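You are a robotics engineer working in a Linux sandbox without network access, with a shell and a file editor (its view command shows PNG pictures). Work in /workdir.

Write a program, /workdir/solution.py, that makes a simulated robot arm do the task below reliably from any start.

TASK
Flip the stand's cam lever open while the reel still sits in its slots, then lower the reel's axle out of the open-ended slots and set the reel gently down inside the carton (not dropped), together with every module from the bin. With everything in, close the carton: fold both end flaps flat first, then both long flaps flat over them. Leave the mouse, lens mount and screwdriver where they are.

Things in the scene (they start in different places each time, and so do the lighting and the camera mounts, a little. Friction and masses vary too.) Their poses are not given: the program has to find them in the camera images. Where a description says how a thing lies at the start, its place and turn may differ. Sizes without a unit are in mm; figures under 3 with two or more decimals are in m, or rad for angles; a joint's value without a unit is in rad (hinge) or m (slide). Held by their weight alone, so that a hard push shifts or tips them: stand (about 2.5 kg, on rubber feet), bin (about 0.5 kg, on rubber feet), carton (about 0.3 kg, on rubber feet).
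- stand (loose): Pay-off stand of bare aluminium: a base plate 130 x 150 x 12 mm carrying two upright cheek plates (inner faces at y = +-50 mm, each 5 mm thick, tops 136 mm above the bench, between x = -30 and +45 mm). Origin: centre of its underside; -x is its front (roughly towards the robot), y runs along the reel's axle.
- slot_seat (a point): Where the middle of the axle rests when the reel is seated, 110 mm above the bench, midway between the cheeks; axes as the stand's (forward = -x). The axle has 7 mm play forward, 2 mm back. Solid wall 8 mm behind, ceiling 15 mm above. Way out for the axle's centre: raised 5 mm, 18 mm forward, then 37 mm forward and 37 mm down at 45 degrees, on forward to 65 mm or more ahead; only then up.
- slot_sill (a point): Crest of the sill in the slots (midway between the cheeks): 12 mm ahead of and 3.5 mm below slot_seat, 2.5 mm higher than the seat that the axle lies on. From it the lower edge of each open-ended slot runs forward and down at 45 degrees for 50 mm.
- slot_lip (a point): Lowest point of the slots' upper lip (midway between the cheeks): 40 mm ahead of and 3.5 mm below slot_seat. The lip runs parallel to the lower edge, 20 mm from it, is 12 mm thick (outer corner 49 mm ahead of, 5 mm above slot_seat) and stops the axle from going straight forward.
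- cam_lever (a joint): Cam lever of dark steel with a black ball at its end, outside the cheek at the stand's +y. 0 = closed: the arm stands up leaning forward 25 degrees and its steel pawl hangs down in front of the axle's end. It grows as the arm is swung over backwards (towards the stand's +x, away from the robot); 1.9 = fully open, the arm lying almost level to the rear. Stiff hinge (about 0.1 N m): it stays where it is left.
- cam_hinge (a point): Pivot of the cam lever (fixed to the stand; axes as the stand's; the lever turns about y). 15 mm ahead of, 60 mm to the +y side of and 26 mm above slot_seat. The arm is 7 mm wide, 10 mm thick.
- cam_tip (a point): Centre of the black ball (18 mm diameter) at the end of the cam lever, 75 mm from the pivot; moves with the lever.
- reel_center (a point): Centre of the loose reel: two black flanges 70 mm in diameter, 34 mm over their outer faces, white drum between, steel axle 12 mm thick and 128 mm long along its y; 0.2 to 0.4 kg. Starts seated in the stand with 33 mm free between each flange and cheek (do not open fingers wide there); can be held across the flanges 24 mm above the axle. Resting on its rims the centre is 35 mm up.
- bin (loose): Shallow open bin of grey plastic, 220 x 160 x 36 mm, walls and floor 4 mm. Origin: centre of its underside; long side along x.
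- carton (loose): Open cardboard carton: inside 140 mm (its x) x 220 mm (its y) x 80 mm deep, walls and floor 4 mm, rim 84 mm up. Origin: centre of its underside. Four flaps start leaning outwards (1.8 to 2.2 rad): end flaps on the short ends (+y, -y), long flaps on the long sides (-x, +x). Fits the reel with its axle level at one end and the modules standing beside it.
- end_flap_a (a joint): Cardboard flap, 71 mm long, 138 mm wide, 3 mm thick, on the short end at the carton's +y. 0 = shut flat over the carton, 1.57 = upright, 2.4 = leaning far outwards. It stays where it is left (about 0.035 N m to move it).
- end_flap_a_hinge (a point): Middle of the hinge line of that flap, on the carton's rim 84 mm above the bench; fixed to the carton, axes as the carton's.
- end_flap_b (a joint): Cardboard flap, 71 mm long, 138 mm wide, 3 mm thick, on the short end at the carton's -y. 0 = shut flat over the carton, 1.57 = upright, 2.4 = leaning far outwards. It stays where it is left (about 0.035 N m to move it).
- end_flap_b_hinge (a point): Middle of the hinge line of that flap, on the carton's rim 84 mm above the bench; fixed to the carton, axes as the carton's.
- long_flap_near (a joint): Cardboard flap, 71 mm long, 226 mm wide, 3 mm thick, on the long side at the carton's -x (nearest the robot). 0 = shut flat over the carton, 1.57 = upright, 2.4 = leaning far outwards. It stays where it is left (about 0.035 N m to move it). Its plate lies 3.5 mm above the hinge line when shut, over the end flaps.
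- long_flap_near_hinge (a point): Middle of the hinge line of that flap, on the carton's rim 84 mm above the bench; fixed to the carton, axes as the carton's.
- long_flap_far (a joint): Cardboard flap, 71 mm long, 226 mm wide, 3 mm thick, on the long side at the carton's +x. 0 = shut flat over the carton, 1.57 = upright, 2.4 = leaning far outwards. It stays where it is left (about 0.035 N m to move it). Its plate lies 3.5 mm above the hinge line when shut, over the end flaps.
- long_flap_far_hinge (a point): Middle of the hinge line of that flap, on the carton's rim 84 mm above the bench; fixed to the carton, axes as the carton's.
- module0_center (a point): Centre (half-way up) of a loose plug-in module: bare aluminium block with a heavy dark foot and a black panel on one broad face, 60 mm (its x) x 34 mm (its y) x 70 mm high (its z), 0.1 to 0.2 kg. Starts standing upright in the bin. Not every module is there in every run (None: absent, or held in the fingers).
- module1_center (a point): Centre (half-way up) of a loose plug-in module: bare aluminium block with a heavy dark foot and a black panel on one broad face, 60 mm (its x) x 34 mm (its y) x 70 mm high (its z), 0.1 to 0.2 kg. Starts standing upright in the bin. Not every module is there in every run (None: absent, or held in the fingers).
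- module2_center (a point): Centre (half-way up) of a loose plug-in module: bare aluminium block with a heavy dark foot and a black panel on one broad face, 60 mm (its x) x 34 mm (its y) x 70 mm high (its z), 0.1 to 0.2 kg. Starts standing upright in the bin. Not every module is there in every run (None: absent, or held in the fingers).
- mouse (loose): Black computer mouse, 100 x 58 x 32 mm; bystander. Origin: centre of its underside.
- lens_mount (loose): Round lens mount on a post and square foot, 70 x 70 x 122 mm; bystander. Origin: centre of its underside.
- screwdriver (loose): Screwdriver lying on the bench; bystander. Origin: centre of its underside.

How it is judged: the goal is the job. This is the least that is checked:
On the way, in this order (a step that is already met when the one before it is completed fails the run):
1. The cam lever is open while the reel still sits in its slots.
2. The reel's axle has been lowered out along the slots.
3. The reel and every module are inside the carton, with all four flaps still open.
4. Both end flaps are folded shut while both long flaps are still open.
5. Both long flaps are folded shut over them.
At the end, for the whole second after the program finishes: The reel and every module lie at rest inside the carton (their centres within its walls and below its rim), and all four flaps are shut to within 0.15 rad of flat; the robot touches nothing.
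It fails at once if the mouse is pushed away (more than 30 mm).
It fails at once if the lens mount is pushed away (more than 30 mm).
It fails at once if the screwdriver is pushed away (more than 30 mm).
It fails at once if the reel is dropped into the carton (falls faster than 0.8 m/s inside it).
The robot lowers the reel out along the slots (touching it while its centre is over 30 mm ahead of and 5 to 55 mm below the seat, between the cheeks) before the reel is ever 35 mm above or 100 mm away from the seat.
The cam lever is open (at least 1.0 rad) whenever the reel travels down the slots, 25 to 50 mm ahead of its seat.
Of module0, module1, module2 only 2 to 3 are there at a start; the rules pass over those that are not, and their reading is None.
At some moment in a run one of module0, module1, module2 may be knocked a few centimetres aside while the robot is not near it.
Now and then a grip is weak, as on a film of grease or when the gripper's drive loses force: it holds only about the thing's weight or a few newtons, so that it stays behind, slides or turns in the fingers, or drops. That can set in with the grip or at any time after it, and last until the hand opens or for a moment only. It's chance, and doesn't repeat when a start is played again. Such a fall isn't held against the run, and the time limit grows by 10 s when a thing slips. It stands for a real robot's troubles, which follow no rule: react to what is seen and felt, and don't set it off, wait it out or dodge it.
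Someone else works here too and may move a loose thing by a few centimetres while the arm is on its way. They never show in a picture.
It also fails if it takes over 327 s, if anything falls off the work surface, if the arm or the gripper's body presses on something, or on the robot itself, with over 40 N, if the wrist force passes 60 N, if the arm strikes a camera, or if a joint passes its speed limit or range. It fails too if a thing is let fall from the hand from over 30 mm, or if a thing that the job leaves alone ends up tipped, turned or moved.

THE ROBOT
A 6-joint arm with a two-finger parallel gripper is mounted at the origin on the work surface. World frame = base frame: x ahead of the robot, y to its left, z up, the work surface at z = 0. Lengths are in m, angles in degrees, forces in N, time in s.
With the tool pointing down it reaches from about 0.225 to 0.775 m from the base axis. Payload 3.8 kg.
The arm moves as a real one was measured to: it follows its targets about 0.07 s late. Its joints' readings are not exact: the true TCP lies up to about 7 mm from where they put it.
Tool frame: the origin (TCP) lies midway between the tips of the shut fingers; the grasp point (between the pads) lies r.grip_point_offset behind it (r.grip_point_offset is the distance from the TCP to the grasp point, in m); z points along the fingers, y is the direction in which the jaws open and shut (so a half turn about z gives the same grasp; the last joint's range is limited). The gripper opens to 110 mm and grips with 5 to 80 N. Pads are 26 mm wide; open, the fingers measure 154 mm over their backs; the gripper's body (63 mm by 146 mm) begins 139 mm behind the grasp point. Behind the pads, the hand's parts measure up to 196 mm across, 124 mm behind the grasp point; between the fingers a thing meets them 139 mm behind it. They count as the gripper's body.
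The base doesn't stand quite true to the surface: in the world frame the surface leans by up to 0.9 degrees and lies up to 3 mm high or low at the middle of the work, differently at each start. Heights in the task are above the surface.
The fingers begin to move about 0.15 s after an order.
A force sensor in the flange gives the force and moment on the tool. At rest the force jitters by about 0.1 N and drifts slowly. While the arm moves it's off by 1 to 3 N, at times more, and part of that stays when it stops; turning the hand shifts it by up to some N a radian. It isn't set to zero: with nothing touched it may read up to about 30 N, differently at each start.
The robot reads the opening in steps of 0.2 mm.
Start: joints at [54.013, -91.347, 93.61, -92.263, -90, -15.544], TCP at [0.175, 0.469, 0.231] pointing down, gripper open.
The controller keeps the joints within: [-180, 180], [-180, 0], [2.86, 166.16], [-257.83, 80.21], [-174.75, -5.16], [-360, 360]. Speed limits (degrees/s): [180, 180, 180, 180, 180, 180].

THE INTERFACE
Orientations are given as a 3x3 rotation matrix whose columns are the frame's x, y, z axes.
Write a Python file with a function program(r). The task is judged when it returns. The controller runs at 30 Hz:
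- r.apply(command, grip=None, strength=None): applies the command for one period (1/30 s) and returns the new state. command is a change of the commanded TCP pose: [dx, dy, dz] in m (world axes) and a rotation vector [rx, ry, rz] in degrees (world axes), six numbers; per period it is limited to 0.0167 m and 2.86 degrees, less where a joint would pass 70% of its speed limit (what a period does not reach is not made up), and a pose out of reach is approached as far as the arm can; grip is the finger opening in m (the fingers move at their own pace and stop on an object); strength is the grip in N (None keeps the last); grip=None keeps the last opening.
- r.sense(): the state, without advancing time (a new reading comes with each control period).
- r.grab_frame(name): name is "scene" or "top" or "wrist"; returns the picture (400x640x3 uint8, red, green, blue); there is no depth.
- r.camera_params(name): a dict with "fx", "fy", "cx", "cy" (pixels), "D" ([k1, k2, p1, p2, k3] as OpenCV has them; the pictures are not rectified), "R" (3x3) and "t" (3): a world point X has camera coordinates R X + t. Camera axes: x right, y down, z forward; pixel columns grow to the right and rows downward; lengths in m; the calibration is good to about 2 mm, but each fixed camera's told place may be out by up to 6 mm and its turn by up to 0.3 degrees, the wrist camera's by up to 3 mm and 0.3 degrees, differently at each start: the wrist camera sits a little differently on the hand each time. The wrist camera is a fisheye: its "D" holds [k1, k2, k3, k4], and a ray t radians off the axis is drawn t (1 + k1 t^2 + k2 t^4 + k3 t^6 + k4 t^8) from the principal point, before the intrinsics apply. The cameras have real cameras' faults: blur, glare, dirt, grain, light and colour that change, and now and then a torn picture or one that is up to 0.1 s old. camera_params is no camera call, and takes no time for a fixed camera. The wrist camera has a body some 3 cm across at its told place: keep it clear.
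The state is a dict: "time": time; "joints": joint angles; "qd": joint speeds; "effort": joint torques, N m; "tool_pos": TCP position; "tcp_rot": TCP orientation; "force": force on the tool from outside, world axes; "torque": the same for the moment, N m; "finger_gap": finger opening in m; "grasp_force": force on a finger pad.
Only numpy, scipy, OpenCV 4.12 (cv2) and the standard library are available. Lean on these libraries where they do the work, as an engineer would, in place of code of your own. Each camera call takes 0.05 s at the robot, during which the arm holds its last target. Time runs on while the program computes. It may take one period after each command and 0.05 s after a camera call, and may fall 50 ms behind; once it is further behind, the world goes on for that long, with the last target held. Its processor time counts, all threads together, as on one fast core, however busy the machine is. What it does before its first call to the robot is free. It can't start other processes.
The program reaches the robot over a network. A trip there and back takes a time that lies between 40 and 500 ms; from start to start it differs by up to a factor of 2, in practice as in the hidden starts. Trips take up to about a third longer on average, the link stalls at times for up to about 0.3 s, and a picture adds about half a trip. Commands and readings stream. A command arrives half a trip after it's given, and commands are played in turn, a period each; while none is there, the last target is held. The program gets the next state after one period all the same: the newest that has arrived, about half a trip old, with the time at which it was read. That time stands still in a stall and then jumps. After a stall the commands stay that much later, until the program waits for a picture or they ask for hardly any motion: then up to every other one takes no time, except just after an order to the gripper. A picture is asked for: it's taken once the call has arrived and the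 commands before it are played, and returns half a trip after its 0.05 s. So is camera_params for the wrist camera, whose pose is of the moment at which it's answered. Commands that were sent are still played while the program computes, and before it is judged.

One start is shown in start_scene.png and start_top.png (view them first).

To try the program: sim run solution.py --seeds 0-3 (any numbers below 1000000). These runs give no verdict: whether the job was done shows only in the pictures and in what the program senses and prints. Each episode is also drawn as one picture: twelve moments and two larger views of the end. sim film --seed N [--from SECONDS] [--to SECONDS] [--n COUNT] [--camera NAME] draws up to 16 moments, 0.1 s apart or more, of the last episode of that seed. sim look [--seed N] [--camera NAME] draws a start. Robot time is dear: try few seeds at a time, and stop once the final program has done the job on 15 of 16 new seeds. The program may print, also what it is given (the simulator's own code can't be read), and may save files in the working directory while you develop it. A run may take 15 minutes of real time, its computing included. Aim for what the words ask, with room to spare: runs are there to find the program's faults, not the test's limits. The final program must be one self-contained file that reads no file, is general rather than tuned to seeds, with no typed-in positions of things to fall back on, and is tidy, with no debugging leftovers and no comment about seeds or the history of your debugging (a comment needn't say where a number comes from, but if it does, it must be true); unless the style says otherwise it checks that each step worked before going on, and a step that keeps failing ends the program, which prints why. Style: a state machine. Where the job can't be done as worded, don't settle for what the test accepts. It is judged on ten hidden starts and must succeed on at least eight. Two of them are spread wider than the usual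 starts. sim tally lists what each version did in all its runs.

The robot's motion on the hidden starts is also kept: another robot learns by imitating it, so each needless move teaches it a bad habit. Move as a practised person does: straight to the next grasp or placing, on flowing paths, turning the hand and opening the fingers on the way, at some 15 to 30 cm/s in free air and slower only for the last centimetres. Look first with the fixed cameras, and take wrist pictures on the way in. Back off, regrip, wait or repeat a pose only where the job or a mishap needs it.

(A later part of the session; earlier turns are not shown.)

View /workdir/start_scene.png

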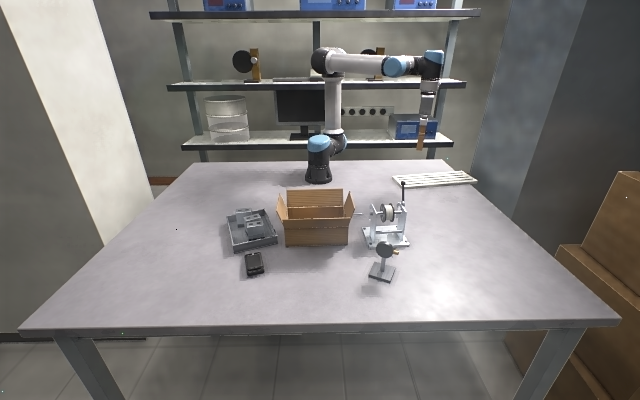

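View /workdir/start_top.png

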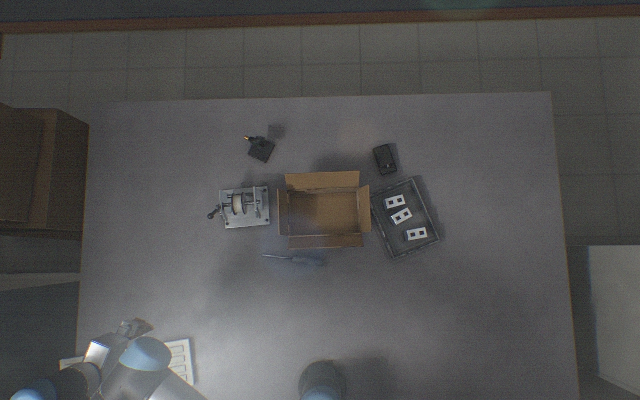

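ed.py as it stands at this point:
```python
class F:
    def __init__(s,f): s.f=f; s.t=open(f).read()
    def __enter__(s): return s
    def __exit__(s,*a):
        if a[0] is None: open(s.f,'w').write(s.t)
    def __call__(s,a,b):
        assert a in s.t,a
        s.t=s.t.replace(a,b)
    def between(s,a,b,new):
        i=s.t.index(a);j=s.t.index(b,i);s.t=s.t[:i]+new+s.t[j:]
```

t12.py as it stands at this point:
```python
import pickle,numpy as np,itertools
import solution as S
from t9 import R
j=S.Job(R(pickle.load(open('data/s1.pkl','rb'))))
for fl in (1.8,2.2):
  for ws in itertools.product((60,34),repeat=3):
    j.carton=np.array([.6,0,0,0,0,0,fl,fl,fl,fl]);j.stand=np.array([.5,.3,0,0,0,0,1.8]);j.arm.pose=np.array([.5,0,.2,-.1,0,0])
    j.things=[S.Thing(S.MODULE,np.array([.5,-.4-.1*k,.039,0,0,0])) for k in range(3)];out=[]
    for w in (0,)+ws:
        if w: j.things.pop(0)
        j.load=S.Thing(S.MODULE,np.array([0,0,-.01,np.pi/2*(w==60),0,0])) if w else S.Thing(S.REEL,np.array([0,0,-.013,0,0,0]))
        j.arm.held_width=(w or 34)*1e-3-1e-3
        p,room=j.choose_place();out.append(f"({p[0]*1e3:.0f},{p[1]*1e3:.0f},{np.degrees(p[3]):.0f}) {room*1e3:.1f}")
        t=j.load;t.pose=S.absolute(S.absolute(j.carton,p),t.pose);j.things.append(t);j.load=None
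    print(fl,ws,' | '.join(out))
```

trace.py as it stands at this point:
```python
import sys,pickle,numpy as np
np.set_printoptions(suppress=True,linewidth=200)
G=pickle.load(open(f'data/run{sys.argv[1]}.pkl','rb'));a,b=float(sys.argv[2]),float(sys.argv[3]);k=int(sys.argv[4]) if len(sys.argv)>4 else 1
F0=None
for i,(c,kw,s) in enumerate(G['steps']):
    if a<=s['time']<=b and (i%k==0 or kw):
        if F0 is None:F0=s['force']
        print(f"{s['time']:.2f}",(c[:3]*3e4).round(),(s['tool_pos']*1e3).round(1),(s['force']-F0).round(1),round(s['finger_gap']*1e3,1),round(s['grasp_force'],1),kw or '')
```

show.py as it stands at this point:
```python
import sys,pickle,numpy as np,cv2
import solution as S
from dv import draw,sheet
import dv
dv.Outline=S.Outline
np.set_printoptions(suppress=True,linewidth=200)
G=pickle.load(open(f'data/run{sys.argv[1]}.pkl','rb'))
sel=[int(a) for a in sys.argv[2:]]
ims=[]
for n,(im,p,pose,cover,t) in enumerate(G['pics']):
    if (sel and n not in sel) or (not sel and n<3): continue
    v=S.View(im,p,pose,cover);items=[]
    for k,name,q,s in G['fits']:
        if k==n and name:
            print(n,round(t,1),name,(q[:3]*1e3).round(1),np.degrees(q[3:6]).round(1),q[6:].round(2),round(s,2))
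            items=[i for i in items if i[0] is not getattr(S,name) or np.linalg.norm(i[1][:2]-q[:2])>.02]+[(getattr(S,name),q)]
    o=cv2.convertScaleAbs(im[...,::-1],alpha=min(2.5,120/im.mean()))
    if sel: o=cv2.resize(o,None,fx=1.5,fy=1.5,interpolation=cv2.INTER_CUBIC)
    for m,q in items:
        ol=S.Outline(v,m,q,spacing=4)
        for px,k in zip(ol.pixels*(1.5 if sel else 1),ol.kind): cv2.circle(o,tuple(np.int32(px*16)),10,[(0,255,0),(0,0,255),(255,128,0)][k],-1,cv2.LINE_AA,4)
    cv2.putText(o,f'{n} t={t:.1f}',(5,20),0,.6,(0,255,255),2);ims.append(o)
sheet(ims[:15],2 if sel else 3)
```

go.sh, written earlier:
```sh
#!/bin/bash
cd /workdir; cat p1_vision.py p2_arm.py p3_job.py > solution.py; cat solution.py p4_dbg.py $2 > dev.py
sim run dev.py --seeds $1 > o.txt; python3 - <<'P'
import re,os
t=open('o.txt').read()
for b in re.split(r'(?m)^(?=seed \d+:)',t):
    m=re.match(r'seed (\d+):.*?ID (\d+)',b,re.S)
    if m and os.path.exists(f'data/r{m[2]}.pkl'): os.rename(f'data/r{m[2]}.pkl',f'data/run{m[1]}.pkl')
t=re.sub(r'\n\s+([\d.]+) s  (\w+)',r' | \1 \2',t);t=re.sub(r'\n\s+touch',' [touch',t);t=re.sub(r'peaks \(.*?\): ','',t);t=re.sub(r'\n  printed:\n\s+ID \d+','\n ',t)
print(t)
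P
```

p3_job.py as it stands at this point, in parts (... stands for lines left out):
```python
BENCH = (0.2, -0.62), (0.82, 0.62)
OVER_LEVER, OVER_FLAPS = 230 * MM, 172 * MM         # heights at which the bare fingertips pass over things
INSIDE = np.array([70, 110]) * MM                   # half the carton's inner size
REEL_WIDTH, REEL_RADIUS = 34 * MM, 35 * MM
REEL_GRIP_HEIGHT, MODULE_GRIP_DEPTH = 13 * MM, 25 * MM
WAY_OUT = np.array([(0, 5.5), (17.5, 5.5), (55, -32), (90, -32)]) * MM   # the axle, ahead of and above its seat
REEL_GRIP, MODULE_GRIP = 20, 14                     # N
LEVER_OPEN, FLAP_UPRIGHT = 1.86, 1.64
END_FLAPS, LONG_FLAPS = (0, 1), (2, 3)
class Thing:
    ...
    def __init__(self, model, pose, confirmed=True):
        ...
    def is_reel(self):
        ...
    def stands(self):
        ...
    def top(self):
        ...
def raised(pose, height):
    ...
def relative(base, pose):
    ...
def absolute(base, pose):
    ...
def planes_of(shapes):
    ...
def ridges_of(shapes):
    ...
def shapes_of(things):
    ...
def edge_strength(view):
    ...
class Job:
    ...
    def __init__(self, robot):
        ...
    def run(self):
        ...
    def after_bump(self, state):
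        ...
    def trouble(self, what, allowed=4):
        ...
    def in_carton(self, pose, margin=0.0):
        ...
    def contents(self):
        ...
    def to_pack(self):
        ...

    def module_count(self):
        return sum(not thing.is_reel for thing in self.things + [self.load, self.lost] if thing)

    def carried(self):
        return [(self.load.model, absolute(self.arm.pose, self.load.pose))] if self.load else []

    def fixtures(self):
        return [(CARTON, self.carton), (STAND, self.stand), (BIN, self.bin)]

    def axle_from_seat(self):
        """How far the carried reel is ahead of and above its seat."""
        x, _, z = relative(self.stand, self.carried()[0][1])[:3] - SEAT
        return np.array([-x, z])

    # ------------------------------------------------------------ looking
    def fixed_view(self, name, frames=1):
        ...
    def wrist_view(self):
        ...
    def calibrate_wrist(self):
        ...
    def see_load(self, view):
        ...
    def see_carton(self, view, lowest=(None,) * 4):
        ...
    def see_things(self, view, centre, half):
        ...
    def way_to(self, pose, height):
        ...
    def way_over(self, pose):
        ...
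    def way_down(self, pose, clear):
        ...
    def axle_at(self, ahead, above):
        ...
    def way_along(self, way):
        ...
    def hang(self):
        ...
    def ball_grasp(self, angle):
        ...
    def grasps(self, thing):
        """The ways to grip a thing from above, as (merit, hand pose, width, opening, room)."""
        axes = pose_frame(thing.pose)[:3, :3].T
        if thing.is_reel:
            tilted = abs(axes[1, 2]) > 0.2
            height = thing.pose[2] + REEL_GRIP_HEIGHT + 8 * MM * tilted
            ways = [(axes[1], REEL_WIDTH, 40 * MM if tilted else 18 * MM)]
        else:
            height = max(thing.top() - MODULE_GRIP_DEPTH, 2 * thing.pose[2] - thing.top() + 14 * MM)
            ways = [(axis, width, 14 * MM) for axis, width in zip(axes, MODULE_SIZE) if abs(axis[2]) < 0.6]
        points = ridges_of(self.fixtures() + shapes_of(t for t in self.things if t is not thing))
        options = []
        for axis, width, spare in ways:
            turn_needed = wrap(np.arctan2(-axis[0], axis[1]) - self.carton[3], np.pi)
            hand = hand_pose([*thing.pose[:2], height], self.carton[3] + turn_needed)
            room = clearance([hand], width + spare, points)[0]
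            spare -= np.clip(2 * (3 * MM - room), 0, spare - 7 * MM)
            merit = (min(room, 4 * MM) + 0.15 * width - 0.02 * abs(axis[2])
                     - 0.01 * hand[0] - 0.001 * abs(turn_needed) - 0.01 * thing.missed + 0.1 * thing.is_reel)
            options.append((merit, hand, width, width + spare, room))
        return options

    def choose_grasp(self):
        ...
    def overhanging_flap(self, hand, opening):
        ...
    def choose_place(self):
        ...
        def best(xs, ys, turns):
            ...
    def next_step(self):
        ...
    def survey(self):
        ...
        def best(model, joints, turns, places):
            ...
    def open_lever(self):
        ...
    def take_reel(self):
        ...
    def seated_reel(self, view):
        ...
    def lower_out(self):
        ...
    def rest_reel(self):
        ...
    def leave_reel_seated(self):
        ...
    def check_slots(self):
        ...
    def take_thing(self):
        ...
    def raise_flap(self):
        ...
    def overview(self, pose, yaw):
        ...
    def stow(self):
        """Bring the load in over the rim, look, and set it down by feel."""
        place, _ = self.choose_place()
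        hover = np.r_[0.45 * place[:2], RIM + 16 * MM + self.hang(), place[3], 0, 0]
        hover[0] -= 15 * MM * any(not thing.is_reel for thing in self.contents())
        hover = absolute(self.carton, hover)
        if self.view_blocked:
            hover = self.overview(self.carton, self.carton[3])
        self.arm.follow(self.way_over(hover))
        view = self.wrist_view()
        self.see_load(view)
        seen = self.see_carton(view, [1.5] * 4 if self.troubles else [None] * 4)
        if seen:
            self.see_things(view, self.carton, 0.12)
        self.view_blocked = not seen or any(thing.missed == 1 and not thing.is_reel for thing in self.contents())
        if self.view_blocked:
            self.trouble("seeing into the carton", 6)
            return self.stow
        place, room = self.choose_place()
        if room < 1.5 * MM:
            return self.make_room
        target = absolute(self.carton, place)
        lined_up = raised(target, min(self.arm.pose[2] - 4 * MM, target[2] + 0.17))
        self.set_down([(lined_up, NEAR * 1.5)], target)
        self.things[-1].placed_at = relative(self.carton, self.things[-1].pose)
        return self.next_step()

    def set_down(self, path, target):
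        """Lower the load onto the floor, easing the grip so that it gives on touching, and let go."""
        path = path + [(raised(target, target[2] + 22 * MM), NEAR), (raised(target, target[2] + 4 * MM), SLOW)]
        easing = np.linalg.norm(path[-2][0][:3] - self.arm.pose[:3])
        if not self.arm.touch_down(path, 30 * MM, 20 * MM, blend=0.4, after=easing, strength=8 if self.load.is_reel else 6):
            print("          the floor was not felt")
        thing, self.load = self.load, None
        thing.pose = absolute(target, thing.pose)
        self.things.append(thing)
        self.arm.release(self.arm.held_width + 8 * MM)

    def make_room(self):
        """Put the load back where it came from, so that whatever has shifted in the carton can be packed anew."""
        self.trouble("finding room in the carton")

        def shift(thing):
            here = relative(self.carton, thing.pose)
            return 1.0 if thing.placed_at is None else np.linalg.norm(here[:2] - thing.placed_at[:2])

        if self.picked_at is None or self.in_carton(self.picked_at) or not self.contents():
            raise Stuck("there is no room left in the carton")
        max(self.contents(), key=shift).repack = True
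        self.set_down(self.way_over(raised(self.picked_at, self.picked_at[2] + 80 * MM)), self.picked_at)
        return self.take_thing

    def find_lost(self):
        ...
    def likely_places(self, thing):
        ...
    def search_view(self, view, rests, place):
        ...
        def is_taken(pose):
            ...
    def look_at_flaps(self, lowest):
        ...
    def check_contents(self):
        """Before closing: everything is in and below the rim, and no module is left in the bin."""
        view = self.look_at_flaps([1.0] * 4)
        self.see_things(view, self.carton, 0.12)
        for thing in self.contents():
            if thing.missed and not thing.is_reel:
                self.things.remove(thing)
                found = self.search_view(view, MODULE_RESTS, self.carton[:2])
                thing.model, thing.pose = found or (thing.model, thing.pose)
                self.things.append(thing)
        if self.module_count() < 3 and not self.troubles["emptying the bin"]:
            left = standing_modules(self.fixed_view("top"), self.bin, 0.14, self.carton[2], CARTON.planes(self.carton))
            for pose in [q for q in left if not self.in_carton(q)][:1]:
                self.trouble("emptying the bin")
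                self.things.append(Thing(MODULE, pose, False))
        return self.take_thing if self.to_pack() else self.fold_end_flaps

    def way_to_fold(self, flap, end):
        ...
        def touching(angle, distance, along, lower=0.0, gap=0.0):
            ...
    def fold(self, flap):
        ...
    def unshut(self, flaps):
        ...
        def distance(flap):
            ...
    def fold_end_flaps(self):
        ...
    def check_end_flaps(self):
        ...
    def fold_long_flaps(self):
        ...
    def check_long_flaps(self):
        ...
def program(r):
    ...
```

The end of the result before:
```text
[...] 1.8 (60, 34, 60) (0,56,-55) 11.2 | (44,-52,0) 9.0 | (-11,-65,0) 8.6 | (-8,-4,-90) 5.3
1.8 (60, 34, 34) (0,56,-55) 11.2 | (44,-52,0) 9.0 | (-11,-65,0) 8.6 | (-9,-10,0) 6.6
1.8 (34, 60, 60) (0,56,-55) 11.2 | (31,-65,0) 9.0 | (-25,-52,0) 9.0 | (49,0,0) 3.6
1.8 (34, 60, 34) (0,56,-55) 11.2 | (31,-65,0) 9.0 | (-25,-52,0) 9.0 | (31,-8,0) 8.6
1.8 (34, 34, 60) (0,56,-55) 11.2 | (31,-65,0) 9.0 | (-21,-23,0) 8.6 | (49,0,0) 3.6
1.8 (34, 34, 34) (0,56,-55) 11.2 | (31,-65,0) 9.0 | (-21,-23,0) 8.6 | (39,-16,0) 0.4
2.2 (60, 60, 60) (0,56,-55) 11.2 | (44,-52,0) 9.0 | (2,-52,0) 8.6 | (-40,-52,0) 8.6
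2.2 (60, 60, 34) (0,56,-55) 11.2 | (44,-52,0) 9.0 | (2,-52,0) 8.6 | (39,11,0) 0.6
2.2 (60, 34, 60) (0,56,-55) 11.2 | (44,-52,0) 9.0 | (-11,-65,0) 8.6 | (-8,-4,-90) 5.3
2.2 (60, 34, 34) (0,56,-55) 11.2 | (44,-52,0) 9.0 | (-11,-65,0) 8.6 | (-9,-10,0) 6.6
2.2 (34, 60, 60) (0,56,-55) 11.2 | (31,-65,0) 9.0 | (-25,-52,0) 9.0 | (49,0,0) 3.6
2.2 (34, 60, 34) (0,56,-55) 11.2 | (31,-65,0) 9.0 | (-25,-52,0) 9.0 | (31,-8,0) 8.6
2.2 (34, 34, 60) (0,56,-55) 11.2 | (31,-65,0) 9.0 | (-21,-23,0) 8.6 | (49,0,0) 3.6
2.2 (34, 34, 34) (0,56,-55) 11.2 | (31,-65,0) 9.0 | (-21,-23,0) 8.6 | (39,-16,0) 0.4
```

```bash
cd /workdir && python3 - <<'P'
from ed import F
with F('p3_job.py') as r:
    r('''        coarse, _ = best(np.arange(-48, 49, 4) * MM, np.arange(-84, 85, 8) * MM, yaws)
        fine = np.arange(-6, 7) * MM
        return best(coarse[0] + fine, coarse[1] + fine, [coarse[3]])
''','''        fine = np.arange(-6, 7) * MM
        for turns in (yaws, np.arange(-90, 91, 15) * DEG):      # at any angle only where it is tight
            coarse, _ = best(np.arange(-48, 49, 4) * MM, np.arange(-84, 85, 8) * MM, turns)
            place, room = best(coarse[0] + fine, coarse[1] + fine, [coarse[3]])
            if room > 4 * MM:
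                break
        return place, room
''')
    r('''            merit = 20 * np.minimum(room, wanted)''','''            merit = 40 * np.minimum(room, wanted)''')
P
cat p1_vision.py p2_arm.py p3_job.py > solution.py; time python3 t12.py | head -8
```

```text
1.8 (60, 60, 60) (0,56,-55) 11.2 | (44,-52,0) 9.0 | (2,-52,0) 8.6 | (-40,-52,0) 8.6
1.8 (60, 60, 34) (0,56,-55) 11.2 | (44,-52,0) 9.0 | (2,-52,0) 8.6 | (-29,-4,0) 1.4
1.8 (60, 34, 60) (0,56,-55) 11.2 | (44,-52,0) 9.0 | (-11,-65,0) 8.6 | (-8,-4,-90) 5.3
1.8 (60, 34, 34) (0,56,-55) 11.2 | (44,-52,0) 9.0 | (-11,-65,0) 8.6 | (-9,-10,0) 6.6
1.8 (34, 60, 60) (0,56,-55) 11.2 | (31,-65,0) 9.0 | (-25,-52,0) 9.0 | (11,-9,60) 4.0
1.8 (34, 60, 34) (0,56,-55) 11.2 | (31,-65,0) 9.0 | (-25,-52,0) 9.0 | (31,-8,0) 8.6
1.8 (34, 34, 60) (0,56,-55) 11.2 | (31,-65,0) 9.0 | (-21,-23,0) 8.6 | (49,0,0) 3.6
1.8 (34, 34, 34) (0,56,-55) 11.2 | (31,-65,0) 9.0 | (-21,-23,0) 8.6 | (-32,-78,-90) 1.4

real	0m42.402s
user	0m28.815s
sys	0m14.078s
```

```bash
cd /workdir && python3 - <<'P'
from ed import F
with F('p3_job.py') as r:
    r('''        points = ridges_of(self.fixtures() + shapes_of(t for t in self.things if t is not thing))
''','''        others = [(STAND, self.stand), (BIN, self.bin)] + shapes_of(t for t in self.things if t is not thing)
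        points = ridges_of([(CARTON, self.carton)] + others)
        flaps_raised = ridges_of([(CARTON, np.r_[self.carton[:6], np.minimum(self.carton[6:], FLAP_UPRIGHT)])] + others)
''')
    r('''            merit = (min(room, 4 * MM) + 0.15''','''            if room < MM and self.module_count() == 3:      # three fit well only when gripped the long way
                room = max(room, min(clearance([hand], width + spare, flaps_raised)[0], MM))
            merit = (min(room, 4 * MM) + 0.15''')
    r('''    def fixtures(self):
        return [(CARTON, self.carton), (STAND, self.stand), (BIN, self.bin)]

''','''    def displaced(self):
        """Of the things in the carton that are not where they were put, the one furthest off; or None."""
        def shift(thing):
            here = relative(self.carton, thing.pose)
            return 1.0 if thing.placed_at is None else np.linalg.norm(here[:2] - thing.placed_at[:2])

        return max((thing for thing in self.contents() if shift(thing) > 10 * MM), key=shift, default=None)

''')
    r('''        if room < 1.5 * MM:
''','''        if room < (2 * MM if self.displaced() else -MM):
''')
    r.between('''        self.trouble("finding room in the carton")''','''        self.set_down(self.way_over(raised(self.picked_at''','''        self.trouble("finding room in the carton")
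        if self.picked_at is None or self.in_carton(self.picked_at) or self.displaced() is None:
            raise Stuck("there is no room left in the carton")
        self.displaced().repack = True
''')
    r('''            print("          the floor was not felt")''','''            self.trouble("feeling the floor")''')
    r('''        return self.take_thing if self.to_pack() else self.fold_end_flaps''','''        if self.to_pack():
            self.trouble("getting everything in below the rim")
            return self.take_thing
        return self.fold_end_flaps''')
P
sed -n 1,330p p3_job.py
```

```text


# ---------------------------------------------------------------- the job

BENCH = (0.2, -0.62), (0.82, 0.62)
OVER_LEVER, OVER_FLAPS = 230 * MM, 172 * MM         # heights at which the bare fingertips pass over things
INSIDE = np.array([70, 110]) * MM                   # half the carton's inner size
REEL_WIDTH, REEL_RADIUS = 34 * MM, 35 * MM
REEL_GRIP_HEIGHT, MODULE_GRIP_DEPTH = 13 * MM, 25 * MM
WAY_OUT = np.array([(0, 5.5), (17.5, 5.5), (55, -32), (90, -32)]) * MM   # the axle, ahead of and above its seat
REEL_GRIP, MODULE_GRIP = 20, 14                     # N
LEVER_OPEN, FLAP_UPRIGHT = 1.86, 1.64
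END_FLAPS, LONG_FLAPS = (0, 1), (2, 3)


class Thing:
    """The reel or a module."""

    def __init__(self, model, pose, confirmed=True):
        self.model, self.pose = model, pose
        self.confirmed = confirmed      # seen from close by
        self.missed = 0                 # looks in a row that did not show it
        self.placed_at = None           # where it was set down, relative to the carton
        self.repack = False             # in the carton, but in the way

    @property
    def is_reel(self):
        return self.model is REEL

    @property
    def stands(self):
        return not self.is_reel and np.abs(self.pose[4:6]).max() < 12 * DEG

    def top(self):
        return self.model.corners(self.pose)[:, 2].max()


def raised(pose, height):
    return np.r_[pose[:2], height, pose[3:]]


def relative(base, pose):
    """A pose as seen from a level one."""
    return np.r_[moved(np.linalg.inv(pose_frame(base)), pose[:3]), pose[3] - base[3], pose[4:6]]


def absolute(base, pose):
    return np.r_[moved(pose_frame(base), pose[:3]), pose[3] + base[3], pose[4:6]]


def planes_of(shapes):
    return [solid for model, q in shapes for solid in model.planes(q)]


def ridges_of(shapes):
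    return np.concatenate([model.ridges(q) for model, q in shapes])


def shapes_of(things):
    return [(thing.model, thing.pose) for thing in things]


def edge_strength(view):
    return np.minimum(np.linalg.norm(view.gradients[..., :2], axis=2), 4)


class Job:
    """A state machine: each state is a method that checks its own work and returns the next state."""

    def __init__(self, robot):
        self.robot, self.arm = robot, Arm(robot)
        self.troubles = Counter()
        self.stand = self.carton = self.bin = self.first_top = None
        self.things = []            # the reel, once off its stand, and the modules; not the one in the hand
        self.load = None            # the thing in the hand; its pose is relative to the hand
        self.picked_at = None       # the hand's pose when it took the load
        self.lost = None            # a thing that fell or vanished
        self.view_blocked = False   # the last look into the carton did not show all that it should
        self.pressed = set()        # flaps that were felt to lie flat
        self.fixed = {name: robot.camera_params(name) for name in ("top", "scene")}
        self.wrist = robot.camera_params("wrist")
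        self.mount = np.linalg.inv(frame(self.wrist["t"], self.wrist["R"]) @ pose_frame(self.arm.pose))

    def run(self):
        state = self.survey
        while state is not None:
            print(f"{self.arm.state['time']:6.1f} s  {state.__name__}")
            try:
                state = state()
            except Slip:
                self.trouble("keeping hold of a thing", 7)
                self.lost, self.load, self.arm.held_width = self.load, None, None
                self.lost.pose = absolute(self.arm.measured(), self.lost.pose)
                state = self.find_lost
            except Bump as bump:
                print(f"          bumped: {bump}")
                self.trouble(f"moving freely in {state.__name__}", 5)
                state = self.after_bump(state)

    def after_bump(self, state):
        """Every way on from a bump begins with a fresh look."""
        if self.load and self.load.is_reel and np.linalg.norm(self.axle_from_seat()) < 0.11:
            return self.check_slots
        checks = {self.fold_end_flaps: self.check_end_flaps, self.fold_long_flaps: self.check_long_flaps}
        return checks.get(state, state)

    def trouble(self, what, allowed=4):
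        """Note a failure, and give up when the same one keeps coming."""
        self.troubles[what] += 1
        print(f"          trouble {what}")
        if self.troubles[what] >= allowed:
            raise Stuck(f"failed {allowed} times at {what}")

    # ------------------------------------------------------------ what is where

    def in_carton(self, pose, margin=0.0):
        offset = turn([0, 0, -self.carton[3]])[:2, :2] @ (pose[:2] - self.carton[:2])
        return bool((np.abs(offset) < INSIDE + margin).all())

    def contents(self):
        return [thing for thing in self.things if self.in_carton(thing.pose)]

    def to_pack(self):
        """The things still to be taken; those that lie in the way in the carton go first."""
        in_the_way = [t for t in self.contents() if t.repack or t.top() > self.carton[2] + RIM + 2 * MM]
        return in_the_way or [thing for thing in self.things if not self.in_carton(thing.pose)]

    def module_count(self):
        return sum(not thing.is_reel for thing in self.things + [self.load, self.lost] if thing)

    def carried(self):
        return [(self.load.model, absolute(self.arm.pose, self.load.pose))] if self.load else []

    def displaced(self):
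        """Of the things in the carton that are not where they were put, the one furthest off; or None."""
        def shift(thing):
            here = relative(self.carton, thing.pose)
            return 1.0 if thing.placed_at is None else np.linalg.norm(here[:2] - thing.placed_at[:2])

        return max((thing for thing in self.contents() if shift(thing) > 10 * MM), key=shift, default=None)

    def axle_from_seat(self):
        """How far the carried reel is ahead of and above its seat."""
        x, _, z = relative(self.stand, self.carried()[0][1])[:3] - SEAT
        return np.array([-x, z])

    # ------------------------------------------------------------ looking

    def fixed_view(self, name, frames=1):
        picture = sum(self.robot.grab_frame(name).astype(np.float32) for _ in range(frames)) / frames
        return View(picture, self.fixed[name])

    def wrist_view(self):
        self.arm.hold(0.1)
        picture = self.robot.grab_frame("wrist")
        self.arm.state = self.robot.sense()
        hand = self.arm.pose = self.arm.measured()
        if self.arm.has_slipped():
            raise Slip()
        cover = hand_model(self.arm.state["finger_gap"]).planes(hand)
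        return View(picture, self.wrist, pose_frame(hand) @ self.mount, cover)

    def calibrate_wrist(self):
        """Correct the camera's place on the hand by where it sees the fingers."""
        view = View(self.robot.grab_frame("wrist"), self.wrist, self.mount)
        hand = hand_model(self.arm.state["finger_gap"])
        fingers = Model([solid for solid in hand.solids if solid.tone == BROWN], hand.spread)
        shift, score = refine([view], fingers, np.zeros(6), reaches=(4, 2.5, 1.5, 1))
        if score > 0.2:
            self.mount[:3, 3] -= shift[:3]

    def see_load(self, view):
        """Update how the load sits in the fingers, in case it slid or turned."""
        view, model, pose = view.from_hand(self.arm.pose), self.load.model, self.load.pose
        about_jaws = 4 if abs(np.cos(pose[3])) > 0.7 else 5
        spread = np.array([0.01, 0.001, 0.01, 0.01, 0.005, 0.005])
        spread[about_jaws] = 1e-4 if self.load.is_reel else 0.05
        fit, score = refine([view], model, pose, reaches=(4, 2.5, 1.5, 1), spread=spread)
        if score < (0.45 if self.load.is_reel else 0.6):
            tilts = (0,) if self.load.is_reel else np.arange(-30, 31, 10)
            for guess, _ in search(view, model, turned(pose, tilts, about_jaws), 32 * MM, axes=(0, 2))[:3]:
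                other, other_score = refine([view], model, guess, reaches=(4, 2.5, 1.5, 1), spread=spread)
                # A tilted block shows fewer faint edges, which flatters its score.
                other_score -= 0.4 * abs(other[about_jaws] - pose[about_jaws])
                if other_score > score + 0.05:
                    fit, score = other, other_score
        if score > 0.25:
            self.load.pose = fit

    def see_carton(self, view, lowest=(None,) * 4):
        """Update the carton, with its contents, and each flap for which a lowest likely angle is given."""
        others = planes_of(self.carried() + shapes_of(self.contents()))
        carton = track(view, CARTON, self.carton, others, least=0.3)
        if carton is None:
            return False
        if Outline(view, CARTON, carton, others).score() < 0.56:        # the flaps' lean can mask a wrong height
            starts = [np.r_[raised(carton, carton[2] + rise)[:6], self.carton[6:]] for rise in (-9 * MM, 0, 9 * MM)]
            carton = max((refine([view], CARTON, q, others) for q in starts), key=lambda fit: fit[1])[0]
        if any(low is not None for low in lowest):
            for flap, low in enumerate(lowest):
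                if low is not None:
                    carton = scan_joint([view], CARTON, carton, flap, low, 2.45, others)
            carton = refine([view], CARTON, carton, others, reaches=(2.5, 1))[0]
        carton[6:] = carton[6:].clip(0, 2.45)
        for thing in self.contents():
            thing.pose = absolute(carton, relative(self.carton, thing.pose))
        self.carton = carton
        return True

    def see_things(self, view, centre, half):
        """Update the things round a place, take up any new module, and count the misses."""
        others = planes_of([(CARTON, self.carton)] + self.carried())
        near = [t for t in self.things if np.abs(t.pose[:2] - centre[:2]).max() < half
                and self.in_carton(t.pose) == self.in_carton(centre)]
        for thing in near:
            thing.missed += 1
        standing = [t for t in self.things if t.stands and self.in_carton(t.pose) == self.in_carton(centre)]
        found = [q for q in standing_modules(view, centre, half, self.carton[2], others)
                 if self.in_carton(q) == self.in_carton(centre)]
        new = set(range(len(found)))
        if found and standing:
            apart = cdist([t.pose[:2] for t in standing], [q[:2] for q in found])
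            for i, j in zip(*linear_sum_assignment(np.sqrt(apart))):
                if apart[i, j] < 0.11:
                    standing[i].pose, standing[i].missed, standing[i].confirmed = found[j], 0, True
                    new.remove(j)
        for j in new:
            taken = any(np.linalg.norm(t.pose[:2] - found[j][:2]) < 30 * MM for t in self.things)
            if self.module_count() < 3 and not taken:
                self.things.append(Thing(MODULE, found[j]))
        for thing in near:
            if thing.missed:
                rest = planes_of(shapes_of(t for t in near if t is not thing and not t.missed))
                pose = track(view, thing.model, thing.pose, others + rest, 8 * MM, 0.42, (-4, 0, 4))
                if pose is None and not thing.stands:
                    pose = track(view, thing.model, thing.pose, others + rest, 45 * MM, 0.35, np.arange(-24, 25, 8))
                if pose is not None:
                    thing.pose, thing.missed = pose, 0

    # ------------------------------------------------------------ planning

    def way_to(self, pose, height):
        """Waypoints up to a safe height, across with the hand turning, and on to the pose."""
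        here, path = self.arm.pose, []
        if here[2] < height:
            path += [(raised(here, min(here[2] + 12 * MM, height)), NEAR), (raised(here, height), FAST)]
        if np.linalg.norm(np.linspace(here[:2], pose[:2], 12)[2:-2], axis=1).min() < 0.26:
            round_base = 0.38 * unit(unit(here[:2]) + unit(pose[:2]))
            path.append((np.r_[round_base, max(height, pose[2]), (here[3:] + pose[3:]) / 2], FAST))
        if pose[2] < height:
            path.append((raised(pose, height), FAST))
        return path + [(pose, FAST)]

    def way_over(self, pose):
        """As way_to, passing over the flaps with the load, unless the way is straight up or within the carton."""
        here = self.arm.pose
        direct = np.linalg.norm(pose[:2] - here[:2]) < 10 * MM or (self.in_carton(here) and self.in_carton(pose))
        return self.way_to(pose, pose[2] if direct else self.carton[2] + OVER_FLAPS + self.hang() * 1.25)

    def way_down(self, pose, clear):
        """Waypoints from a look to a grasp: in line by the height `clear`, then straight down."""
        return [(raised(pose, min(clear, self.arm.pose[2])), FAST), (raised(pose, pose[2] + 12 * MM), NEAR), (pose, SLOW)]

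    def axle_at(self, ahead, above):
        """The hand pose that brings the carried reel this far ahead of and above its seat."""
        forward, up = np.subtract((ahead, above), self.axle_from_seat())
        return self.arm.pose + np.r_[pose_frame(self.stand)[:3, :3] @ (-forward, 0, up), 0, 0, 0]

    def way_along(self, way):
        """Waypoints that bring the carried reel onto a way through the slots and along the rest of it."""
        ahead = self.axle_from_seat()[0]
        return ([(self.axle_at(ahead, np.interp(ahead, *way.T)), SLOW / 2)]
                + [(self.axle_at(*point), SLOW) for point in way if point[0] > ahead + 4 * MM])

    def hang(self):
        """How far the load reaches below the fingertips."""
        return -self.load.model.corners(self.load.pose)[:, 2].min() if self.load else 0.0

    def ball_grasp(self, angle):
        """The hand pose that pinches the lever's ball when the lever is at this angle."""
        ball_centre = LEVER_PIVOT + turn([0, angle - LEVER_LEAN, 0]) @ (LEVER_LENGTH * UP)
        return hand_pose(moved(pose_frame(self.stand), ball_centre) - 9 * MM * UP, self.stand[3])

    def grasps(self, thing):
        """The ways to grip a thing from above, as (merit, hand pose, width, opening, room)."""
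        axes = pose_frame(thing.pose)[:3, :3].T
        if thing.is_reel:
            tilted = abs(axes[1, 2]) > 0.2
            height = thing.pose[2] + REEL_GRIP_HEIGHT + 8 * MM * tilted
            ways = [(axes[1], REEL_WIDTH, 40 * MM if tilted else 18 * MM)]
        else:
            height = max(thing.top() - MODULE_GRIP_DEPTH, 2 * thing.pose[2] - thing.top() + 14 * MM)
            ways = [(axis, width, 14 * MM) for axis, width in zip(axes, MODULE_SIZE) if abs(axis[2]) < 0.6]
        others = [(STAND, self.stand), (BIN, self.bin)] + shapes_of(t for t in self.things if t is not thing)
        points = ridges_of([(CARTON, self.carton)] + others)
        flaps_raised = ridges_of([(CARTON, np.r_[self.carton[:6], np.minimum(self.carton[6:], FLAP_UPRIGHT)])] + others)
        options = []
        for axis, width, spare in ways:
            turn_needed = wrap(np.arctan2(-axis[0], axis[1]) - self.carton[3], np.pi)
            hand = hand_pose([*thing.pose[:2], height], self.carton[3] + turn_needed)
            room = clearance([hand], width + spare, points)[0]
            spare -= np.clip(2 * (3 * MM - room), 0, spare - 7 * MM)
            if room < MM and self.module_count() == 3:      # three fit well only when gripped the long way
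                room = max(room, min(clearance([hand], width + spare, flaps_raised)[0], MM))
            merit = (min(room, 4 * MM) + 0.15 * width - 0.02 * abs(axis[2])
                     - 0.01 * hand[0] - 0.001 * abs(turn_needed) - 0.01 * thing.missed + 0.1 * thing.is_reel)
            options.append((merit, hand, width, width + spare, room))
        return options

    def choose_grasp(self):
        """The thing to take next, and how: the reel, else the freest module, gripped the long way, nearest first."""
        options = [(*grasp, thing) for thing in self.to_pack() for grasp in self.grasps(thing)]
        _, hand, width, opening, _, thing = max(options, key=lambda option: option[0])
        return thing, hand, width, opening

    def overhanging_flap(self, hand, opening):
        """The flap that leans out into the way of a grasp, or None."""
        room = clearance([hand], opening, CARTON.ridges(self.carton))[0]
        if room > MM or self.in_carton(hand):
            return None
        for flap in range(4):
            carton = self.carton.copy()
            carton[6 + flap] = FLAP_UPRIGHT
            if self.carton[6 + flap] > 1.75 and clearance([hand], opening, CARTON.ridges(carton))[0] > room + MM:
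                return flap
        return None

    def choose_place(self):
        """Where to let go, as a hand pose relative to the carton, and the room there.
```

```bash
cd /workdir && cat > p6_inj.py <<'P'
_ap = _R.apply
_st = dict(t=0, flap=0)
def _apply(s, c, **k):
    J = _JOB[0] if _JOB else None
    if 'when' not in _st: _st['when'] = int(np.random.default_rng(int(abs(s.r.camera_params('top')['t'][0]) * 1e9)).choice([1, 1, 14, 26]))
    if J and J.load is not None:
        _st['t'] += 1
        if _st['t'] == _st['when']: k = dict(k, strength=5); print('            touch SAG', _st['when'])
    return _ap(s, c, **k)
_R.apply = _apply
_of = Job.overhanging_flap
def _over(self, hand, opening):
    if _st['flap'] < 2 and self.contents():
        _st['flap'] += 1; return 0 if relative(self.carton, self.bin)[1] > 0 else 1
    return _of(self, hand, opening)
Job.overhanging_flap = _over
P
./go.sh 33,34,35,39 p6_inj.py
```

```text
seed 33: ran (86.98 s, 5.05 s of it while the program computed)
  {'wrist_N': 14.0, 'joint_speed': 0.4}; upsets: ['carton was moved 18 mm at 19.9 s', 'module0 knocked at 55.1 s']
  | 0.0 survey | 0.0 open_lever | 9.0 take_reel | 11.9 lower_out [ SAG 1 | 12.1 rest_reel
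              trouble getting a firm grip on the reel | 12.8 take_reel | 15.4 lower_out | 17.6 stow [ load -0.9 -2.4 0 s0.65 [ True dz -5.3 F 14.4 | 23.5 take_thing | 23.5 raise_flap
              trouble reaching a thing under a flap | 25.7 take_thing | 30.0 stow [ WEAK 30.2 9.0/14
              trouble keeping hold of a thing | 30.9 find_lost | 32.3 take_thing | 35.5 stow [ load -1.6 -1.7 1 s0.77 [ True dz -9.8 F 14.2 | 42.8 take_thing | 47.6 stow [ load -1.0 0.2 1 s0.76 [ True dz -6.3 F 13.4 | 54.7 take_thing
              trouble seeing the next thing where it was | 57.9 take_thing | 61.8 stow [ load -2.0 1.2 2 s0.70 [ True dz -6.1 F 13.0 | 68.9 check_contents | 70.5 fold_end_flaps [ True dz -0.7 F 9.5 [ True dz -1.3 F 7.4 | 76.6 check_end_flaps | 78.2 fold_long_flaps [ True dz -2.3 F 10.0 [ True dz -2.3 F 8.6 | 83.9 check_long_flaps
    Done: the carton is packed and closed.
seed 34: ran (72.47 s, 3.91 s of it while the program computed)
  {'wrist_N': 19.59, 'joint_speed': 0.48}
  | 0.0 survey | 0.0 open_lever | 7.0 take_reel | 9.8 lower_out [ SAG 1 | 9.9 rest_reel
              trouble getting a firm grip on the reel | 10.6 take_reel | 13.2 lower_out | 15.2 stow [ load -0.7 -1.1 0 s0.75 [ True dz -4.2 F 15.6 | 21.6 take_thing | 21.6 raise_flap
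              trouble reaching a thing under a flap | 23.7 take_thing | 27.6 stow [ load -0.8 0.7 1 s0.83 [ True dz -6.6 F 13.1 | 34.0 take_thing | 38.3 stow [ load -0.7 0.3 1 s0.83 [ True dz -5.5 F 13.0 | 44.4 take_thing | 48.6 stow [ load -1.4 -0.3 2 s0.68 [ True dz -5.4 F 13.4 | 54.6 check_contents | 56.1 fold_end_flaps [ True dz -2.3 F 13.8 [ True dz -3.2 F 12.8 | 62.4 check_end_flaps | 63.9 fold_long_flaps [ True dz -2.6 F 12.6 [ True dz -2.1 F 11.3 | 69.4 check_long_flaps
    Done: the carton is packed and closed.
seed 35: ran (78.96 s, 4.71 s of it while the program computed)
  {'wrist_N': 15.88, 'joint_speed': 0.5}; upsets: ['carton was moved 22 mm at 22.8 s']
  | 0.0 survey | 0.0 open_lever | 9.8 take_reel | 12.8 lower_out [ SAG 14 | 13.4 rest_reel
              trouble getting a firm grip on the reel [ WEAK 15.0 5.0/8 [ True dz -4.1 F 17.4 | 16.4 take_thing | 20.6 stow [ load -3.2 -2.1 0 s0.61 [ True dz -4.5 F 17.3 | 27.3 take_thing | 27.3 raise_flap
              trouble reaching a thing under a flap | 29.5 take_thing | 33.3 stow [ load -0.6 0.2 1 s0.83 [ True dz -4.7 F 13.6 | 39.6 take_thing | 43.8 stow [ WEAK 44.0 5.3/14 [ load -1.7 -3.7 1 s0.76 [ True dz -7.1 F 12.2 | 50.2 take_thing | 54.3 stow [ WEAK 54.5 7.8/14 [ load -1.0 -2.0 1 s0.64 [ True dz -6.6 F 12.8 | 60.7 check_contents | 62.4 fold_end_flaps [ True dz 0.1 F 13.7 [ True dz -0.8 F 9.3 | 68.6 check_end_flaps | 70.2 fold_long_flaps [ True dz -0.6 F 11.1 [ True dz -0.5 F 9.0 | 75.8 check_long_flaps
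    Done: the carton is packed and closed.
seed 39: ran (75.08 s, 4.34 s of it while the program computed)
  {'wrist_N': 13.59, 'joint_speed': 0.33}
  | 0.0 survey | 0.0 open_lever | 9.0 take_reel | 11.8 lower_out [ SAG 26 | 12.8 rest_reel
              trouble getting a firm grip on the reel [ WEAK 14.0 5.0/8 [ True dz -4.2 F 18.7 | 15.3 take_thing | 19.3 stow [ load -1.4 -0.4 0 s0.66 [ True dz 4.3 F 5.7 | 25.2 take_thing | 25.2 raise_flap
              trouble reaching a thing under a flap | 27.5 take_thing | 31.1 stow [ load 0.5 0.5 0 s0.78 [ True dz -2.9 F 14.0 | 37.0 take_thing | 41.1 stow [ load 0.3 3.3 1 s0.80 [ True dz -0.8 F 12.9 | 46.7 take_thing | 50.7 stow [ load 0.1 3.0 1 s0.82 [ True dz -5.1 F 12.8 | 56.9 check_contents | 58.5 fold_end_flaps [ True dz -3.4 F 7.8 [ True dz -2.3 F 8.1 | 65.1 check_end_flaps | 66.6 fold_long_flaps [ True dz -2.7 F 7.9 [ True dz -2.5 F 9.1 | 71.9 check_long_flaps
    Done: the carton is packed and closed.
seed 33 drawn, picture: /workdir/pics/film_88_33.png
seed 34 drawn, picture: /workdir/pics/film_88_34.png
seed 35 drawn, picture: /workdir/pics/film_88_35.png
seed 39 drawn, picture: /workdir/pics/film_88_39.png
4 run
```

```bash
cd /workdir && python3 trace.py 39 23.6 25.3 1; python3 show.py 39 | sed -n 4,14p;  python3 show.py 33 | grep -E "^1[3-6] "; python3 show.py 33 14 15
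```

View /workdir/m0.png

```text
23.60 [  -3. -129.  -34.] [530.   75.1 135.8] [0. 0. 0.] 32.6 20.0 
23.63 [  -3. -121.  -49.] [530.   73.7 135.6] [0.4 0.4 0.3] 32.6 20.0 
23.67 [  -2. -101.  -64.] [529.9  71.4 135.3] [0.  0.4 0.6] 32.6 20.0 
23.70 [ -2. -73. -81.] [529.9  68.3 134.8] [-0.   0.2  0.6] 32.6 20.0 
23.73 [ -1. -46. -95.] [529.8  64.6 134. ] [ 0.8 -0.3  0.5] 32.6 20.0 
23.77 [  -1.  -24. -107.] [529.8  60.5 133. ] [ 0.1 -0.8  0.9] 32.6 20.0 
23.80 [  -0.   -9. -115.] [529.7  56.6 131.5] [-0.  -2.   0.9] 32.6 20.0 
23.83 [  -0.   -2. -119.] [529.7  53.1 129.4] [ 0.2 -2.5  0.2] 32.6 20.0 
23.87 [   0.    0. -120.] [529.7  50.5 126.8] [ 0.1 -2.7  0.5] 32.6 20.0 
23.90 [   0.    0. -120.] [529.6  48.7 123.8] [-0.2 -2.8  0.7] 32.6 20.0 
23.93 [   0.    0. -120.] [529.6  47.6 120.4] [ 0.4 -2.2  0.1] 32.6 20.0 
23.97 [   0.    0. -120.] [529.5  47.1 116.6] [ 0.1 -2.1  0.2] 32.6 20.0 
24.00 [   0.    0. -120.] [529.5  46.9 112.6] [-0.1 -2.2 -0.2] 32.6 20.0 
24.03 [   0.    0. -120.] [529.4  46.9 108.6] [-0.1 -1.7 -0.9] 32.6 20.0 
24.07 [   0.    0. -118.] [529.4  46.9 104.6] [ 0.4 -2.  -0.3] 32.6 20.0 
24.10 [   0.    0. -115.] [529.4  46.9 100.7] [ 0.5 -1.5 -0.5] 32.6 20.0 
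24.13 [   0.    0. -109.] [529.4  46.9  96.7] [ 0.3 -1.4 -1.2] 32.6 20.0 
24.17 [   0.    0. -101.] [529.4  47.   92.7] [ 0.2 -1.7 -0.3] 32.6 20.0 
24.20 [  0.   0. -91.] [529.4  46.9  88.7] [ 0.6 -1.9 -0.3] 32.6 20.0 
24.23 [  0.   0. -81.] [529.4  47.   84.7] [ 0.8 -1.8 -0.4] 32.6 20.0 {'strength': 8}
24.27 [  0.   0. -73.] [529.4  47.   80.9] [ 0.5 -2.2 -0.1] 32.6 20.0 
24.30 [  0.   0. -66.] [529.3  47.   77.2] [ 0.  -1.8  0. ] 32.6 20.0 
24.33 [  0.   0. -62.] [529.3  47.   73.8] [-0.2 -1.8 -0.1] 33.5 7.9 
24.37 [  0.   0. -59.] [529.2  47.   70.7] [ 0.5 -1.9 -0.5] 33.5 8.0 
24.40 [  0.   0. -56.] [529.2  47.   67.9] [ 0.3 -1.9 -0.5] 33.5 8.0 
24.43 [  0.   0. -51.] [529.2  47.   65.4] [-0.1 -1.7 -0.2] 33.5 8.0 
24.47 [  0.   0. -44.] [529.2  47.   63.1] [-0.1 -1.8 -0.7] 33.5 8.0 
24.50 [  0.   0. -36.] [529.3  47.   61. ] [ 0.2 -1.9 -0.6] 33.5 8.0 
24.53 [  0.   0. -28.] [529.3  47.   59. ] [ 0.5 -1.1  1.4] 33.5 8.0 
24.57 [  0.   0. -21.] [529.4  47.   57.3] [ 0.5 -2.3  3. ] 33.3 8.0 
24.60 [  0.   0. -15.] [529.3  46.8  55.6] [ 0.9 -2.   5.3] 33.1 8.0 
24.63 [0. 0. 0.] [529.4  46.9  54.2] [-0.6 -2.   4.3] 33.1 8.0 
24.67 [-0. -1. 27.] [529.5  46.8  53. ] [-0.8 -2.4  4.1] 33.1 8.0 
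24.70 [-0. -2. 67.] [529.5  46.8  52.1] [-0.9 -2.4  4.2] 33.3 8.0 
24.73 [-0. -2. 54.] [529.5  46.9  51.3] [-0.6 -2.2  4.2] 33.3 8.0 
24.77 [-0. -0. 13.] [529.5  46.8  50.8] [-0.7 -2.4  3.9] 33.3 8.0 
24.80 [0. 0. 0.] [529.4  46.8  50.9] [-0.4 -2.2  2.3] 33.3 8.0 
24.83 [0. 0. 0.] [529.2  46.9  51.6] [-0.3 -1.8  0.7] 33.3 8.0 {'grip': 0.040580000000000005, 'strength': None}
24.87 [0. 0. 0.] [529.2  46.8  53.1] [-0.1 -2.   1.7] 33.3 8.0 
24.90 [0. 0. 0.] [529.4  46.7  54.6] [-0.4 -2.1  2.8] 33.1 8.0 
24.93 [0. 0. 0.] [529.6  46.7  55.5] [-0.2 -1.8  2.7] 33.1 8.0 
24.97 [0. 0. 0.] [529.6  46.7  55.8] [-0.2 -2.3  2.5] 33.1 8.0 
25.00 [0. 0. 0.] [529.5  46.7  55.9] [-0.  -2.4  2.3] 33.1 8.0 
25.03 [0. 0. 0.] [529.5  46.7  55.9] [ 0.1 -2.2  2.2] 33.1 8.0 
25.07 [0. 0. 0.] [529.5  46.7  55.9] [-0.1 -2.1  2.8] 33.7 3.3 
25.10 [0. 0. 0.] [529.5  46.7  55.9] [ 0.2 -1.8  3.3] 37.1 0.0 
25.13 [0. 0. 0.] [529.6  46.7  56. ] [ 0.3 -1.6  3.4] 38.9 0.0 
25.17 [0. 0. 0.] [529.6  46.8  56. ] [ 0.3 -1.7  3.3] 39.8 0.0 
25.20 [0. 0. 0.] [529.6  46.7  56. ] [ 0.2 -1.8  3.3] 40.1 0.0 
25.23 [0. 0. 0.] [529.7  46.7  56. ] [ 0.1 -2.   3.4] 40.3 0.0 
4 10.2 REEL [ 467.6 -374.8   99.2] [-4.5  0.   0. ] [] 0.66
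5 16.8 REEL [ 369.2 -365.8   22.6] [-4.1  0.   0.6] [] 0.56
6 22.8 CARTON [528.6 104.2  -2.7] [ 0.9 -0.   0.4] [2.08 2.19 1.89 1.85] 0.73
6 22.8 CARTON [527.6 104.6  -3.6] [ 0.9 -0.1  0.7] [2.07 2.2  1.88 1.87] 0.72
7 29.3 MODULE [520.2 419.7  36.7] [110.5   0.   -0. ] [] 0.7
7 29.3 MODULE [404.1 392.3  35.5] [95.7 -0.1  0.3] [] 0.73
7 29.3 MODULE [457.8 385.   37.9] [112.4   0.   -0.5] [] 0.7
8 34.0 CARTON [526.3 103.5  -3.8] [ 1.  -0.1  0.3] [1.65 2.2  1.84 1.88] 0.69
8 34.0 CARTON [526.4 103.5  -3.9] [ 1.  -0.2  0.5] [1.66 2.2  1.78 1.88] 0.69
8 34.0 REEL [527.8  45.6  34. ] [-53.2  -0.    0.3] [] 0.62
9 39.4 MODULE [519.5 419.2  36. ] [110.6   0.   -0. ] [] 0.93
13 57.6 MODULE [526.2 414.7  31.8] [103.2  -0.    0. ] [] 0.06
14 59.3 MODULE [460.2 453.3  29.3] [97.   0.   0.2] [] 0.64
15 65.3 CARTON [626.8   8.6  -8. ] [3.5 0.5 0.2] [1.9  2.1  1.94 2.12] 0.62
15 65.3 CARTON [626.5   8.7  -7.7] [3.5 0.7 0.4] [1.9  2.1  2.09 2.12] 0.64
15 65.3 MODULE [670.8  63.5  31.5] [93.3  0.   0. ] [] 0.95
15 65.3 MODULE [629.6  61.   32. ] [93.6 -0.  -0.1] [] 0.74
15 65.3 REEL [631.6 -48.7  28. ] [-51.  -0.  -0.] [] 0.62
16 70.2 CARTON [627.    8.9  -8.2] [3.5 0.5 0.2] [1.9  2.09 2.08 2.13] 0.67
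16 70.2 CARTON [626.8   8.9  -8.3] [3.4 0.7 0.3] [1.9  2.1  2.09 2.13] 0.67
16 70.2 MODULE [629.1  61.6  30.3] [93.3 -0.1  0.4] [] 0.37
16 70.2 MODULE [671.2  64.1  30.4] [93.6 -0.1 -0. ] [] 0.57
16 70.2 MODULE [587.4  59.4  29.9] [93.4 -0.1  0.4] [] 0.5
16 70.2 REEL [632.4 -49.1  26.8] [-52.2  -0.   -0.5] [] 0.67
14 59.3 MODULE [460.2 453.3  29.3] [97.   0.   0.2] [] 0.64
15 65.3 CARTON [626.8   8.6  -8. ] [3.5 0.5 0.2] [1.9  2.1  1.94 2.12] 0.62
15 65.3 CARTON [626.5   8.7  -7.7] [3.5 0.7 0.4] [1.9  2.1  2.09 2.12] 0.64
15 65.3 MODULE [670.8  63.5  31.5] [93.3  0.   0. ] [] 0.95
15 65.3 MODULE [629.6  61.   32. ] [93.6 -0.  -0.1] [] 0.74
15 65.3 REEL [631.6 -48.7  28. ] [-51.  -0.  -0.] [] 0.62
```

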